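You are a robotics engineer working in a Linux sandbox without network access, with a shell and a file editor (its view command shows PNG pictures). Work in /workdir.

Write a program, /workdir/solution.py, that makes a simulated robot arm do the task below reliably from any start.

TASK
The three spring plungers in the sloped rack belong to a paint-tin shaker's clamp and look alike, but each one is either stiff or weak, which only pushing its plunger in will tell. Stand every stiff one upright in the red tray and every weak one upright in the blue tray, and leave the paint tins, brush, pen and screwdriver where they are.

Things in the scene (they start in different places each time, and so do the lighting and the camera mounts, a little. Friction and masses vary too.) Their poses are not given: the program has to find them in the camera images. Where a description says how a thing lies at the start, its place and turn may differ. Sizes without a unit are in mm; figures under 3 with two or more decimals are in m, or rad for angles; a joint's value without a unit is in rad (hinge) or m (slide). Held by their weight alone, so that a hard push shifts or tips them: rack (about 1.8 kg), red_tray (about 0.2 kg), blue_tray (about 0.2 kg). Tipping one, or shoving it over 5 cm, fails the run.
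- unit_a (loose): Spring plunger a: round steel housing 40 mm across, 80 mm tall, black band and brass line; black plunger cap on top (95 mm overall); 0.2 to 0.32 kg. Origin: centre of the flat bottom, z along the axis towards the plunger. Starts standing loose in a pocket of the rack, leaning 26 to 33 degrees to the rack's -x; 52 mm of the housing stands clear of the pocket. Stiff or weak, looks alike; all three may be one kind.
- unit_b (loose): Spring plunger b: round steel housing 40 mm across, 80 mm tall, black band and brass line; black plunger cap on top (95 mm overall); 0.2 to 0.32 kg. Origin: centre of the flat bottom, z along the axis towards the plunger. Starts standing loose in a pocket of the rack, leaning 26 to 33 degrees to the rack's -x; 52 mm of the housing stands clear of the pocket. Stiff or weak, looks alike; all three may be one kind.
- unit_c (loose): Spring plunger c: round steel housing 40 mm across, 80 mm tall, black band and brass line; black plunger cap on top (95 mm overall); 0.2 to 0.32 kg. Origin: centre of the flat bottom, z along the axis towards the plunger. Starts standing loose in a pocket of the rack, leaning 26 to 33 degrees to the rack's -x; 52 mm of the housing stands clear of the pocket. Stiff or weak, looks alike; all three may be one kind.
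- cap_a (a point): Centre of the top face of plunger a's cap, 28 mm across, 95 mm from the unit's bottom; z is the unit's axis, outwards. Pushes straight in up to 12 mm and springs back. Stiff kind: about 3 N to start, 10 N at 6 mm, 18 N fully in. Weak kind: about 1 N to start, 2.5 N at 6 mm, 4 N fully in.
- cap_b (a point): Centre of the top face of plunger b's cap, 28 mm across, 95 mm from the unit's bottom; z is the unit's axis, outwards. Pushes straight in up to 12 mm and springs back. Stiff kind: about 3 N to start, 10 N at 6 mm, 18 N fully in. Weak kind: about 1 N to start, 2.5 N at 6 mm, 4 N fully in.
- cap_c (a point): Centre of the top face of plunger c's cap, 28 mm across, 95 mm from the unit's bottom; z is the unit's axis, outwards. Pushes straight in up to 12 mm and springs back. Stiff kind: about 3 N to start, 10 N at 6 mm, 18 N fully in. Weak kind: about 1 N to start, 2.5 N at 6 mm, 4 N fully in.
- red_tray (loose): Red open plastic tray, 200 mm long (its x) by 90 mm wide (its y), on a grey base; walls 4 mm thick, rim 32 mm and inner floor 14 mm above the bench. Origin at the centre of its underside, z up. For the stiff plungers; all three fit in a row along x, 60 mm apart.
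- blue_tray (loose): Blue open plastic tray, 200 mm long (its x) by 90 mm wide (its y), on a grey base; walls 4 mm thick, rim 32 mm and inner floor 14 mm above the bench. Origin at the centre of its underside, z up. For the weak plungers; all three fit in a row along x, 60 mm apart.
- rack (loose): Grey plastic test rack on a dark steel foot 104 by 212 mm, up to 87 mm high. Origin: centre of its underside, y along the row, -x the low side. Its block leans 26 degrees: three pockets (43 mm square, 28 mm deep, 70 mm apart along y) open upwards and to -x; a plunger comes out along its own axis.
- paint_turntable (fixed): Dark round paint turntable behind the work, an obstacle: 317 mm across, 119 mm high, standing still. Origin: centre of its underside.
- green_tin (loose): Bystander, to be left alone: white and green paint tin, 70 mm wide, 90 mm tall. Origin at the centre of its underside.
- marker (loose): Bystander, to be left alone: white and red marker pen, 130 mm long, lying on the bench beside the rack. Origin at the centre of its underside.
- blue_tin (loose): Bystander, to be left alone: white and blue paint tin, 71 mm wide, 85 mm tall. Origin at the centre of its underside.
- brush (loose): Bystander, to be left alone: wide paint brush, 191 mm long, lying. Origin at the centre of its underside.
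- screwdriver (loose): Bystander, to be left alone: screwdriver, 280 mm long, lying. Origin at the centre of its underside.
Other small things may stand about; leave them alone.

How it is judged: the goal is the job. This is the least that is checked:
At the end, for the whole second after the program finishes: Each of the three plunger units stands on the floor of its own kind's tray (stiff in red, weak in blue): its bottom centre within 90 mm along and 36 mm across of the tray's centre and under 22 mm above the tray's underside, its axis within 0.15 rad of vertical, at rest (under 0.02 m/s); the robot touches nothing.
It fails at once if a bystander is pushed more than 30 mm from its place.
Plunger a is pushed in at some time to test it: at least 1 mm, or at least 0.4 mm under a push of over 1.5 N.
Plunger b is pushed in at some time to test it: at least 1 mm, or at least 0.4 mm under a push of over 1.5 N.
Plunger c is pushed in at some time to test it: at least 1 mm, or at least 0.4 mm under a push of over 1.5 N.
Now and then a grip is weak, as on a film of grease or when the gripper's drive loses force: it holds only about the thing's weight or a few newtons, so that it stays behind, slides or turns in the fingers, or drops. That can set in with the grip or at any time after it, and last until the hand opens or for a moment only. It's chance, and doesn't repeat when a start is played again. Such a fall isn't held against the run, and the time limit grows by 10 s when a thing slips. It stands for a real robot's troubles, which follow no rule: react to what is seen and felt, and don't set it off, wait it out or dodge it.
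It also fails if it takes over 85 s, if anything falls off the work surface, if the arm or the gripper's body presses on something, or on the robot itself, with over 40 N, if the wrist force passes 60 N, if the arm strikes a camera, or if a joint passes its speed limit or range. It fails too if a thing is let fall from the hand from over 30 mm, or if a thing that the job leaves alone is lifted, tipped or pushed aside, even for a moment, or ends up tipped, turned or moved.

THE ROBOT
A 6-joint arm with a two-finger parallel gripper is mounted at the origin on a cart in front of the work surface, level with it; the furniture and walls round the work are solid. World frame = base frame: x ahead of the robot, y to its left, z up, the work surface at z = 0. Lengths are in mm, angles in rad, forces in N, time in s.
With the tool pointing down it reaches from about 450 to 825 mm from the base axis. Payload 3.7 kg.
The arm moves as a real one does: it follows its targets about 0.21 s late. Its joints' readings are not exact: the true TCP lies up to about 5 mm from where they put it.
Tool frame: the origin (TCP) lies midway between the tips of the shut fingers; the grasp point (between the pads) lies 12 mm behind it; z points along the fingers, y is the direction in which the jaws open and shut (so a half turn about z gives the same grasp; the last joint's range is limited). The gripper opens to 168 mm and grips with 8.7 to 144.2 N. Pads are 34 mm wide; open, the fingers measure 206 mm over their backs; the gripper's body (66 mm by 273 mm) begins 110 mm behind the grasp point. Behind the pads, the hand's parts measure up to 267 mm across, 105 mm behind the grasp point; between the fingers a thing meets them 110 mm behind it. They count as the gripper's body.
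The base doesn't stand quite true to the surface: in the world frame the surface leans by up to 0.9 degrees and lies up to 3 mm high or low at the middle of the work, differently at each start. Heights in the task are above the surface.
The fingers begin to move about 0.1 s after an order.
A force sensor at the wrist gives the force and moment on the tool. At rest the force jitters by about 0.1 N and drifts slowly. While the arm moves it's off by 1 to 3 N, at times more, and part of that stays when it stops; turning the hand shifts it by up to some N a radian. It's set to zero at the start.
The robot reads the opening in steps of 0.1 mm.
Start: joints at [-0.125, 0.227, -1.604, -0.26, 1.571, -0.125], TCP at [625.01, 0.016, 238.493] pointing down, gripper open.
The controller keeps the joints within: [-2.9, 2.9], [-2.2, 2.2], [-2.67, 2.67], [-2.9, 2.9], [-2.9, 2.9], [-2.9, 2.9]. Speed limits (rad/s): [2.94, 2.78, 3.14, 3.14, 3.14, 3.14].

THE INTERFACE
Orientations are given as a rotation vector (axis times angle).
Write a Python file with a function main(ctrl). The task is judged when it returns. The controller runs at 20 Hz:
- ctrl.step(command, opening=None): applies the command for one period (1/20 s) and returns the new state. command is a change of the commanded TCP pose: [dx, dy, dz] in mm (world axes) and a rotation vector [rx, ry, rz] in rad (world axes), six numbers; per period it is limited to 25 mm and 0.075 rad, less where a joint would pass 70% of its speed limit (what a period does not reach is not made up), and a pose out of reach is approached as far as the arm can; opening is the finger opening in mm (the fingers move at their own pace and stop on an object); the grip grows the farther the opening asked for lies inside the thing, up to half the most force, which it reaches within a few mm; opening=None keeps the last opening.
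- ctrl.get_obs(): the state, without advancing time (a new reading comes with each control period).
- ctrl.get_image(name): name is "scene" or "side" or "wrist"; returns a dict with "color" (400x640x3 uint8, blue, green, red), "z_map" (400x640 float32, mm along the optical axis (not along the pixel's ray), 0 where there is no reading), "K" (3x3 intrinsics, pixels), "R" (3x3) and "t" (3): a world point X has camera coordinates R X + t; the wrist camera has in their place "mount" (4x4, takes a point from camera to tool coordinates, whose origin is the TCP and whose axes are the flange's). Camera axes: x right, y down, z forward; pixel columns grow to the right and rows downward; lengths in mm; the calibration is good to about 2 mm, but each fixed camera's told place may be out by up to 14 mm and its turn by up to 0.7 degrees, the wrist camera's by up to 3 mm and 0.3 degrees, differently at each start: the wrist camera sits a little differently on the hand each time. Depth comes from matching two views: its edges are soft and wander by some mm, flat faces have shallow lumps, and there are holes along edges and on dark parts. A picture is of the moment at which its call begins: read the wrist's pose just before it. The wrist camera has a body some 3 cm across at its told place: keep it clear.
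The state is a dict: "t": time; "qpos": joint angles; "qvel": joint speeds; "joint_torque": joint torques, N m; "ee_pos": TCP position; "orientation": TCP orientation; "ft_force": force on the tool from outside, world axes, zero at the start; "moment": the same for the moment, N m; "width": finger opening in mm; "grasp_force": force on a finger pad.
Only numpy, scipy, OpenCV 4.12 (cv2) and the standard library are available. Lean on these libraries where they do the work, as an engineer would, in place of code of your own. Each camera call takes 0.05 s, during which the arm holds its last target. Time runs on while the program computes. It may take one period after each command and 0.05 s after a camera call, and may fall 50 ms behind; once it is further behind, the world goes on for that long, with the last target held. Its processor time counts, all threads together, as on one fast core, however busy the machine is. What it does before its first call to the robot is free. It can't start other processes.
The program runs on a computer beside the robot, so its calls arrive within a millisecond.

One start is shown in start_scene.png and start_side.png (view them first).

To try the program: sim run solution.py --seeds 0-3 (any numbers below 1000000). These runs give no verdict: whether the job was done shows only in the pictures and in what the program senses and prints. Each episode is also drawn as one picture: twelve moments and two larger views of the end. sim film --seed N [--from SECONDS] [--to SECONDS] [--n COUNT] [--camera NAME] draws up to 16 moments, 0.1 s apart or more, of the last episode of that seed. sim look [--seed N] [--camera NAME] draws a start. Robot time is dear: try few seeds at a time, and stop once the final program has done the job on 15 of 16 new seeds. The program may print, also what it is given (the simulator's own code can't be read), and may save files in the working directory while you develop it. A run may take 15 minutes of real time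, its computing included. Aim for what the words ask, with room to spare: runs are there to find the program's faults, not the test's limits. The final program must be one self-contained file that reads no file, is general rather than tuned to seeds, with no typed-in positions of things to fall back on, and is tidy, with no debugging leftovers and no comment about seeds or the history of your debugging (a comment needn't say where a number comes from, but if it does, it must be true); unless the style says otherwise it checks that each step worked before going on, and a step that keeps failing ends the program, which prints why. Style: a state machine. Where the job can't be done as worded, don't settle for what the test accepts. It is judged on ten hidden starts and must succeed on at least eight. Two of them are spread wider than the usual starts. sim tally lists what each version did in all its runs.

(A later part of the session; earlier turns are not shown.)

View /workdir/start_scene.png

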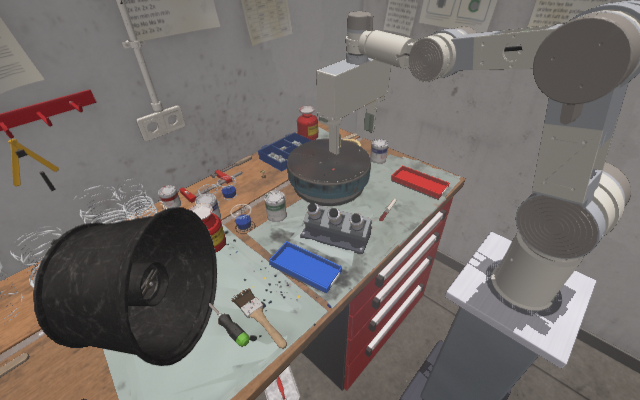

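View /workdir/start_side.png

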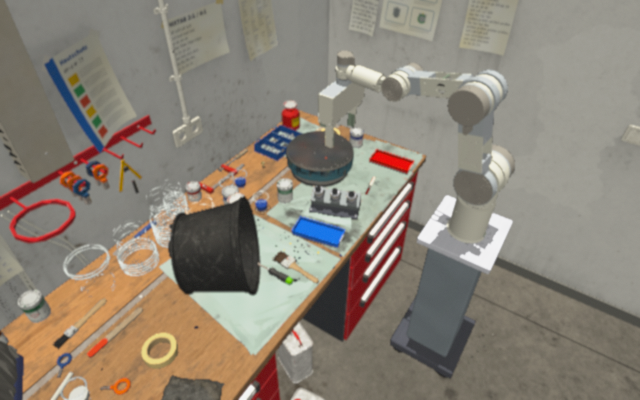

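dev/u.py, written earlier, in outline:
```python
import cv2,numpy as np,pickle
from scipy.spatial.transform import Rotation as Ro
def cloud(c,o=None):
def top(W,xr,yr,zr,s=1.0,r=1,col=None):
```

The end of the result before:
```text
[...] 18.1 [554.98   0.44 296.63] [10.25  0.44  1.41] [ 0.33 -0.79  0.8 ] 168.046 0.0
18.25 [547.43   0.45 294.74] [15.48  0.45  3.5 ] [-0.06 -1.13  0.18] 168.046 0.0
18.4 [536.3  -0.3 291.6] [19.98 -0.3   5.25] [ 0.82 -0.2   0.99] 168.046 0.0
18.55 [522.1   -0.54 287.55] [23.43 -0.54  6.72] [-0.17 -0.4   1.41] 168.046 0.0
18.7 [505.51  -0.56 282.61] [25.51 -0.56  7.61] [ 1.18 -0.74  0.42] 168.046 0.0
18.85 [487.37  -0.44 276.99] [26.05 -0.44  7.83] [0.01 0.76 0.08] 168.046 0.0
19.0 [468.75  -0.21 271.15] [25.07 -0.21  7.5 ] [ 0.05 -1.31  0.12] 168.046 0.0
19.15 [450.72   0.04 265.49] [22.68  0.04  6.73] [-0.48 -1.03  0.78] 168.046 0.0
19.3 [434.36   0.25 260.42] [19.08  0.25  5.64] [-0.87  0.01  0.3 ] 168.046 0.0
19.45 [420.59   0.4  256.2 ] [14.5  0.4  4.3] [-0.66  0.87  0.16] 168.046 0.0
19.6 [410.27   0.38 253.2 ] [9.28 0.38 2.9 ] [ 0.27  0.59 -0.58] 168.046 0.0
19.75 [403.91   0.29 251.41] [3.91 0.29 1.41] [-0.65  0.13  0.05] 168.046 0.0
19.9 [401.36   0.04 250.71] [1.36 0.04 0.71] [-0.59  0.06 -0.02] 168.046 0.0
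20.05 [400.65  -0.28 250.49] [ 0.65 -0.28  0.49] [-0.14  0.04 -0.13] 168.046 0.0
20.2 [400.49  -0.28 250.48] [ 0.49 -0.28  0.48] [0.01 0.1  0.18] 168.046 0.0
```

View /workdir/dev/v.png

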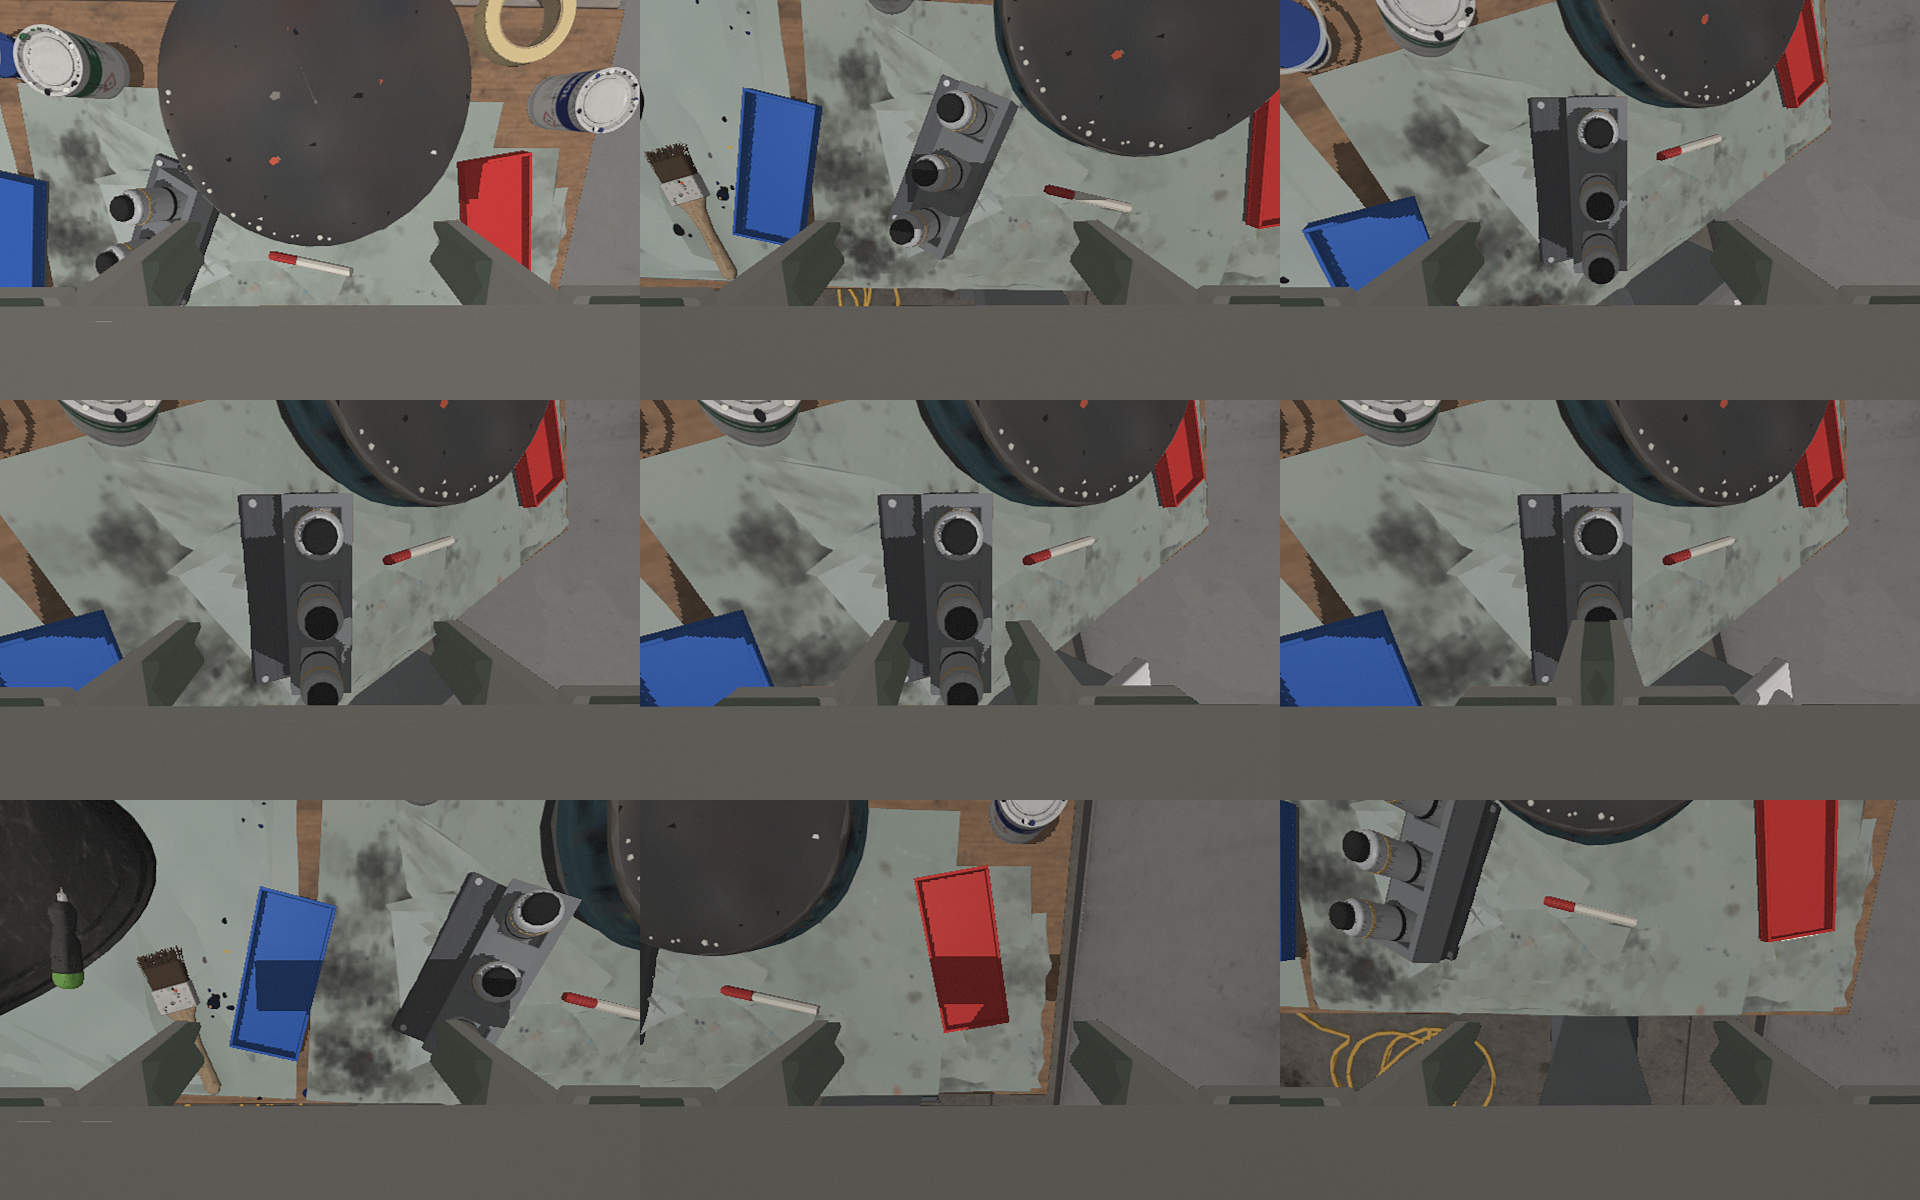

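```bash
cd /workdir; python3 - <<'E'
import sys;sys.path.insert(0,'dev')
from u import *
from scipy.optimize import least_squares
log,ims=pickle.load(open('dev/ex1.pkl','rb'))
np.set_printoptions(precision=3,suppress=True,linewidth=200)
Q=np.array([o['qpos'] for o in log]);P=np.array([o['ee_pos'] for o in log]);R=Ro.from_rotvec([o['orientation'] for o in log])
print(Q[::25]); 
import itertools
best=[]
for s in itertools.product([1,-1],repeat=5):
  for ax5,ax6 in itertools.product('xyz',repeat=2):
    M=Ro.from_euler('z',Q[:,0])*Ro.from_euler('y',s[0]*Q[:,1]+s[1]*Q[:,2]+s[2]*Q[:,3])*Ro.from_euler(ax5,s[3]*Q[:,4])*Ro.from_euler(ax6,s[4]*Q[:,5])
    E=M.inv()*R;e=(E*E[0].inv()).magnitude().max();best.append((e,s,ax5,ax6,E[0].as_matrix()))
best.sort(key=lambda b:b[0])
for b in best[:3]:print(b)
e,s,a5,a6,E=best[0]
R1=Ro.from_euler('z',Q[:,0]);R2=R1*Ro.from_euler('y',s[0]*Q[:,1]);R3=R2*Ro.from_euler('y',s[1]*Q[:,2]);R4=R3*Ro.from_euler('y',s[2]*Q[:,3])
cols=[np.tile([0,0,1.],(len(Q),1)),R1.apply([1,0,0]),R1.apply([0,1,0])]+[r.apply(v) for r in(R2,R3,R4) for v in([1,0,0],[0,0,1])]+[R.apply(v) for v in np.eye(3)]
A=np.stack([c.ravel() for c in cols],1);x,*_=np.linalg.lstsq(A,P.ravel(),rcond=None);print(x,np.abs(A@x-P.ravel()).max())
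L=[]
for k in (0,4,5):
    W=cloud(ims[k][1]); 
    L+=[top(W[...,[2,1,0]],(-130,20),(-150,150),(-40,40),2.5,1)]
    L+=[top(W[...,[2,0,1]][np.abs(W[...,1])<110],(-130,20),(-100,100),(-110,110),2.5,1)]
for k in (2,3):
    W=cloud(ims[k][1]); z0=100 if k==2 else 50
    W[...,2]=z0-W[...,2]
    L+=[top(W,(-110,110),(-70,70),(-70,15),2.5,1),top(W[np.abs(W[...,1])<8][:,[2,0,1]],(-90,20),(-120,120),(-10,10),3,1)]
cv2.imwrite('dev/v.png',grid(L,4))
W=cloud(ims[7][1],ims[7][0]); m=(W[...,1]<-380)&(W[...,2]>20); print(np.percentile(W[m],[1,50,99],axis=0))
W=cloud(ims[0][2]); m=(W[...,1]<-380)&(W[...,2]>20)&(W[...,0]<800); print(np.percentile(W[m],[1,50,99],axis=0))
E
```

View /workdir/dev/v.png

```text
[[-0.125  0.227 -1.605 -0.26   1.571 -0.125]
 [ 0.216  0.027 -1.823 -0.282  1.571  0.211]
 [ 0.391  0.324 -1.443 -0.011  1.366  0.643]
 [ 0.466  0.631 -1.027  0.303  1.268  0.945]
 [ 0.451  0.597 -1.179  0.18   1.262  0.93 ]
 [ 0.451  0.597 -1.179  0.18   1.262  0.93 ]
 [ 0.455  0.579 -1.207  0.147  1.276  0.906]
 [ 0.536  0.351 -1.565 -0.345  1.569  0.537]
 [ 0.124  0.008 -1.945 -0.388  1.57   0.122]
 [-0.579  0.099 -1.813 -0.343  1.571 -0.579]
 [-0.483  0.181 -1.535  0.075  1.521 -0.766]
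 [-0.27   0.443 -1.022  0.687  1.421 -1.023]
 [-0.397  0.224 -1.315  0.428  1.745 -0.692]
 [-0.422 -0.266 -2.407 -1.     2.055  0.508]
 [-0.397 -0.327 -2.421 -0.927  2.002  0.469]
 [-0.219 -0.498 -2.199 -0.153  1.608 -0.165]]
(np.float64(1.5934698110350672e-15), (1, -1, 1, 1, -1), 'z', 'y', array([[ 0., -1.,  0.],
       [-0., -0., -1.],
       [ 1.,  0., -0.]]))
(np.float64(0.716472527445079), (1, -1, 1, -1, 1), 'x', 'x', array([[-0.,  0.,  1.],
       [-1.,  0., -0.],
       [-0., -1.,  0.]]))
(np.float64(0.7164736367822345), (1, -1, 1, 1, 1), 'y', 'z', array([[-1., -0., -0.],
       [ 0., -1.,  0.],
       [-0.,  0.,  1.]]))
[309.58  -0.    78.    -0.   334.6   -0.   325.74  -0.   230.16  -0.     0.   313.39] 1.9326762412674725e-12
[[ 372.918 -717.702   20.134]
 [ 474.553 -434.703  178.375]
 [ 539.54  -380.944  320.427]]
[[-159.432 -737.133   25.094]
 [ 399.595 -722.766  222.933]
 [ 787.667 -678.548  569.852]]
```

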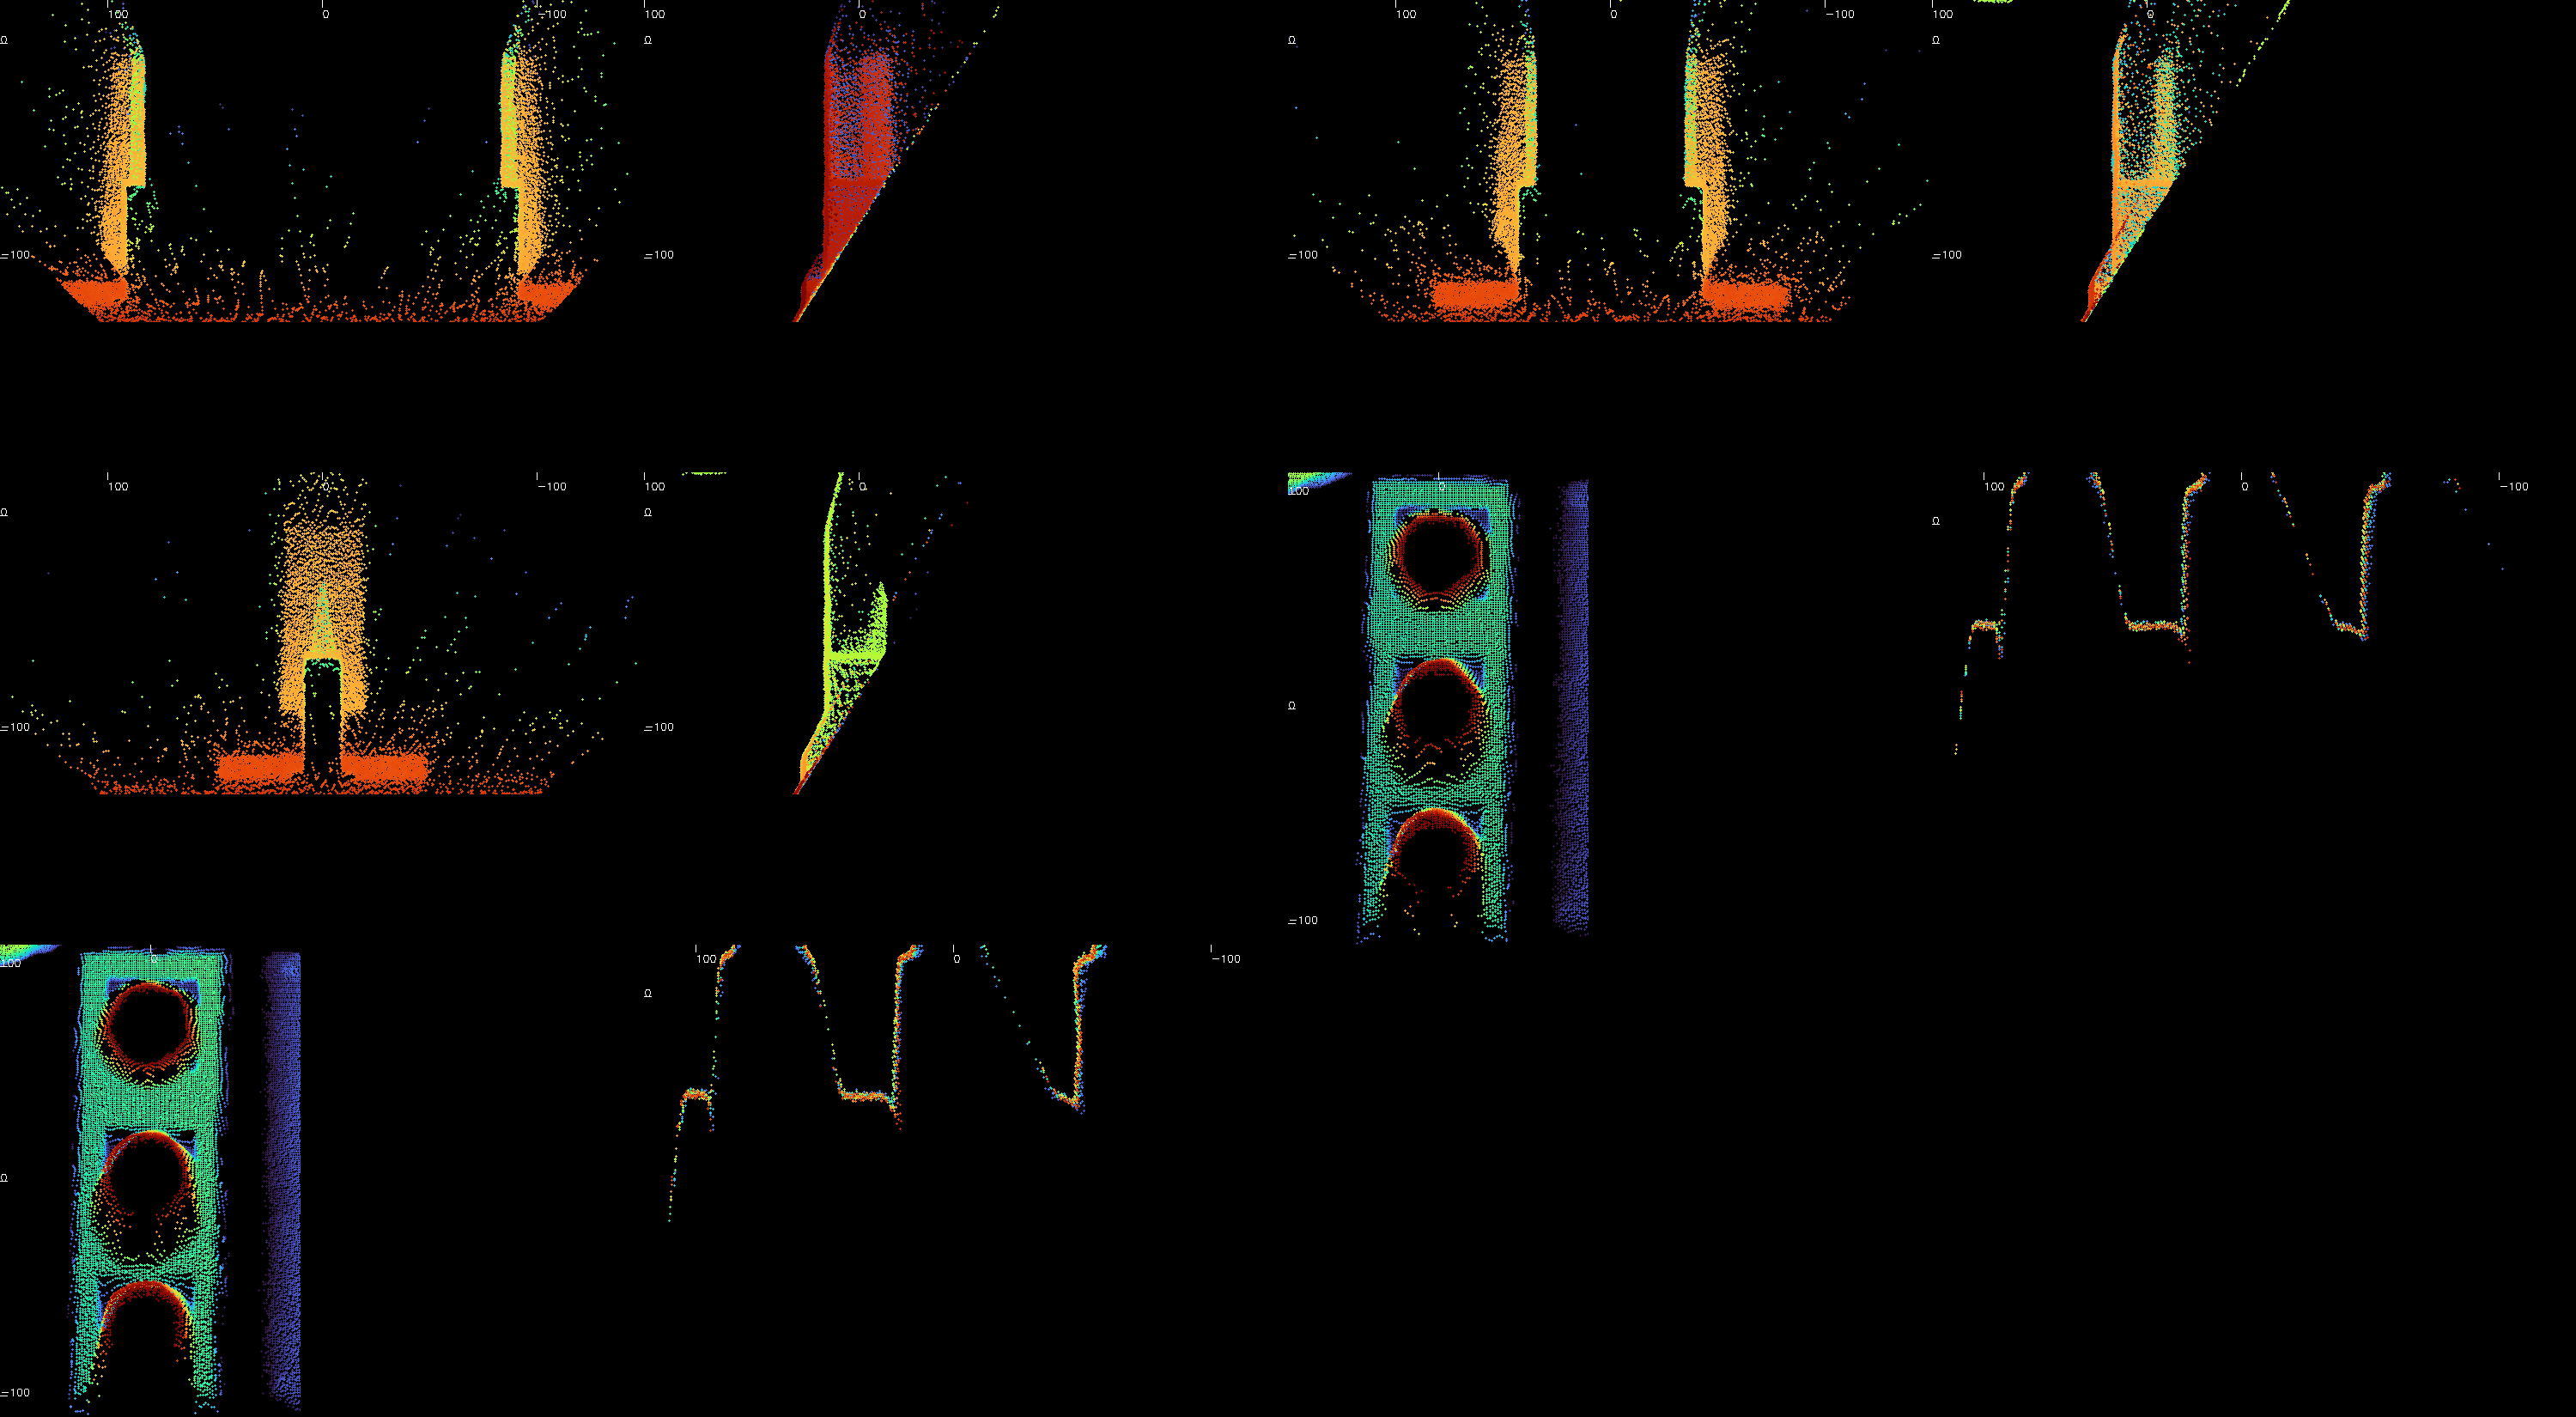

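```bash
cd /workdir; python3 - <<'E'
import sys;sys.path.insert(0,'dev')
from u import *
log,ims=pickle.load(open('dev/ex1.pkl','rb'))
np.set_printoptions(precision=1,suppress=True,linewidth=200)
z=lambda a,s=4:cv2.resize(a,None,fx=s,fy=s,interpolation=cv2.INTER_CUBIC)
br=lambda a:cv2.convertScaleAbs(a,alpha=1.7)
L=[z(br(ims[4][1]['color'][90:310,220:420])),z(br(ims[1][1]['color'][60:280,220:420]))]
W=cloud(ims[4][1]);m=(W[...,2]>-60)&(W[...,2]<-15)&(abs(W[...,1])<70)
L.append(top(W[m],(-30,30),(-60,60),(-60,-15),7,1))
W=cloud(ims[1][1],ims[1][0]);L.append(top(W,(420,680),(100,320),(-5,145),3,2))
cv2.imwrite('dev/v.png',grid(L,2))
for k in (0,4,5):
    W=cloud(ims[k][1]);m=(W[...,2]>-60)&(W[...,2]<-20)&(abs(W[...,0])<25)&(abs(W[...,1])<110)
    p=W[m]
    for s in(1,-1):
        q=p[p[:,1]*s>0];print(ims[k][0]['width'],s,[ (x,round(float(np.median(q[abs(q[:,0]-x)<1.5][:,1])),1)) for x in range(-15,16,3) if (abs(q[:,0]-x)<1.5).any()], np.median(q[(q[:,0]>11)&(abs(q[:,1])>ims[k][0]['width']/2+5)],axis=0))
E
```

View /workdir/dev/v.png

```text
168.046 1 [(-15, 83.3), (-12, 83.9), (-9, 85.3), (-6, 86.9), (-3, 88.4), (0, 88.1), (3, 86.6), (6, 85.0), (9, 83.6), (12, 83.4), (15, 92.1)] [ 14.9  94.3 -44.5]
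168.046 -1 [(-15, -84.5), (-12, -84.7), (-9, -86.1), (-6, -87.9), (-3, -89.2), (0, -88.9), (3, -87.6), (6, -86.0), (9, -84.6), (12, -84.6), (15, -93.6)] [ 14.5 -94.7 -43.7]
70.08 1 [(-15, 35.2), (-12, 35.2), (-9, 36.4), (-6, 38.0), (-3, 38.9), (0, 38.3), (3, 37.4), (6, 36.8), (9, 35.7), (12, 35.6), (15, 43.4)] [ 14.6  46.  -44.8]
70.08 -1 [(-15, -35.3), (-12, -36.0), (-9, -37.7), (-6, -39.1), (-3, -39.7), (0, -39.0), (3, -38.2), (6, -37.0), (9, -36.3), (12, -36.0), (15, -44.3)] [ 14.8 -46.6 -43.8]
0.438 1 [(-15, 63.4), (-12, 0.4), (-9, 2.1), (-6, 3.4), (-3, 4.4), (0, 3.2), (3, 11.8), (6, 20.4), (9, 19.9), (12, 7.0), (15, 8.8)] [ 14.8  11.1 -43.3]
0.438 -1 [(-12, -0.8), (-9, -2.6), (-6, -4.2), (-3, -4.7), (0, -4.1), (3, -2.7), (6, -1.8), (9, -20.5), (12, -4.7), (15, -9.5)] [ 14.8 -12.  -42.7]
```

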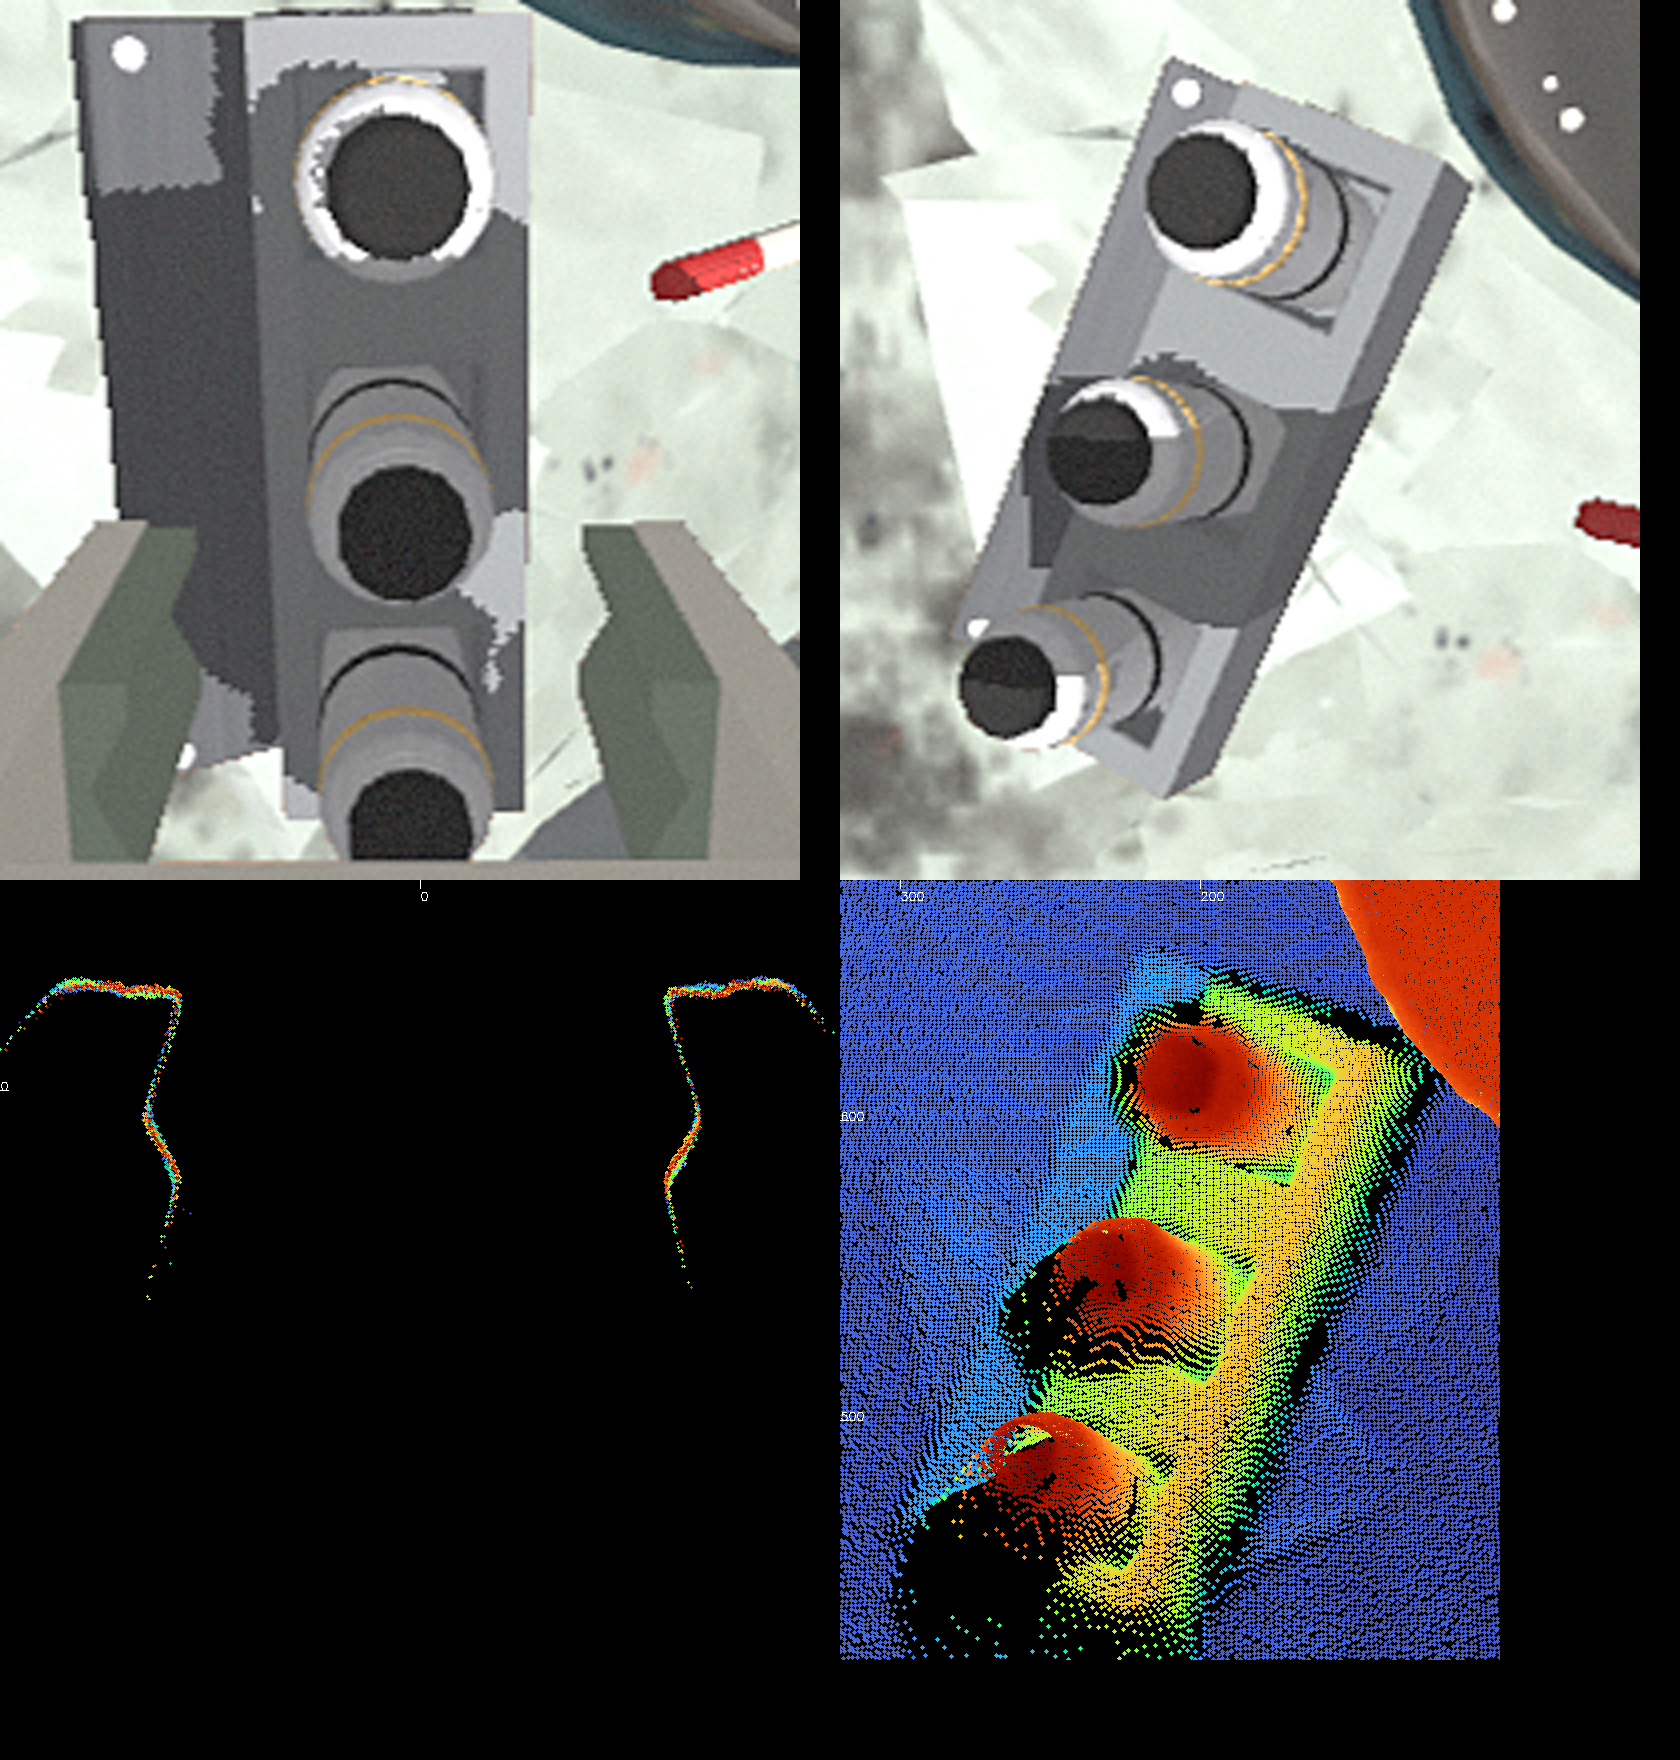

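```bash
cd /workdir; python3 - <<'E'
import sys;sys.path.insert(0,'dev')
from u import *
from scipy.optimize import least_squares
log,ims=pickle.load(open('dev/ex1.pkl','rb'))
np.set_printoptions(precision=2,suppress=True,linewidth=200)
L=[]
for k,uv in ((1,(290,173)),(1,(310,107)),(3,(321,223)),(8,(76,47)),(8,(62,114))):
    W=cloud(ims[k][1],ims[k][0]);col=ims[k][1]['color']
    c=np.nanmedian(W[uv[1]-3:uv[1]+4,uv[0]-3:uv[0]+4].reshape(-1,3),axis=0)
    a=Ro.from_euler('z',-24,degrees=True).apply([0,np.sin(.454),np.cos(.454)])
    P=W.reshape(-1,3);C=col.reshape(-1,3)
    h=(P-c)@a;r=np.linalg.norm(P-c-h[:,None]*a,axis=1);m=(r<30)&(h>-62)&(h<-25)
    def f(x,P):
        aa=a+[x[3],x[4],0];aa/=np.linalg.norm(aa);d=P-c-x[:3];h=d@aa;return h,np.linalg.norm(d-h[:,None]*aa,axis=1)
    s=least_squares(lambda x:np.r_[f(x,P[m])[1]-20,x[:3]@a,x[3:]*300],np.zeros(5),loss='cauchy');print(c,s.x)
    h,r=f(s.x,P);m=(r<40)&(h>-80)&(h<10);I=np.full((700,360,3),(120,60,0),'u1')
    for hh,rr,cc in zip(h[m]+95,r[m],C[m]):cv2.circle(I,(int(rr*7),int(740-hh*7)),2,cc.tolist(),-1)
    for y in range(10,100,10):cv2.putText(I,'-'+str(y),(290,744-y*7),0,.5,(255,255,255))
    for x in (14,20):cv2.line(I,(x*7,0),(x*7,700),(0,255,0))
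    L.append(I)
G=grid(L,5);Z=cv2.resize(cv2.convertScaleAbs(ims[8][1]['color'][10:160,40:240],alpha=1.5),None,fx=5,fy=5,interpolation=cv2.INTER_CUBIC)
cv2.imwrite('dev/v.png',grid([G,Z],1))
c=ims[3][1]['color'];print(c[135,320],c[223,321],c[200,321],c[170,321],c[200,270],c[100,150],c[20,450])
E
```

View /workdir/dev/v.png

```text
[551.37 226.53 142.89] [ 0.88  9.17 -4.26 -0.   -0.02]
[615.07 206.05 141.25] [ 1.14  4.96 -2.44  0.    0.02]
[553.53 236.33 138.92] [-2.58  0.51  0.29 -0.03 -0.02]
[548.82 224.69 144.66] [ 4.14 10.34 -5.43 -0.   -0.  ]
[488.44 251.04 143.53] [-1.12  9.7  -4.1  -0.03 -0.02]
[43 44 44] [31 28 28] [86 85 86] [63 61 61] [43 42 40] [140 147 143] [55 54 55]
```

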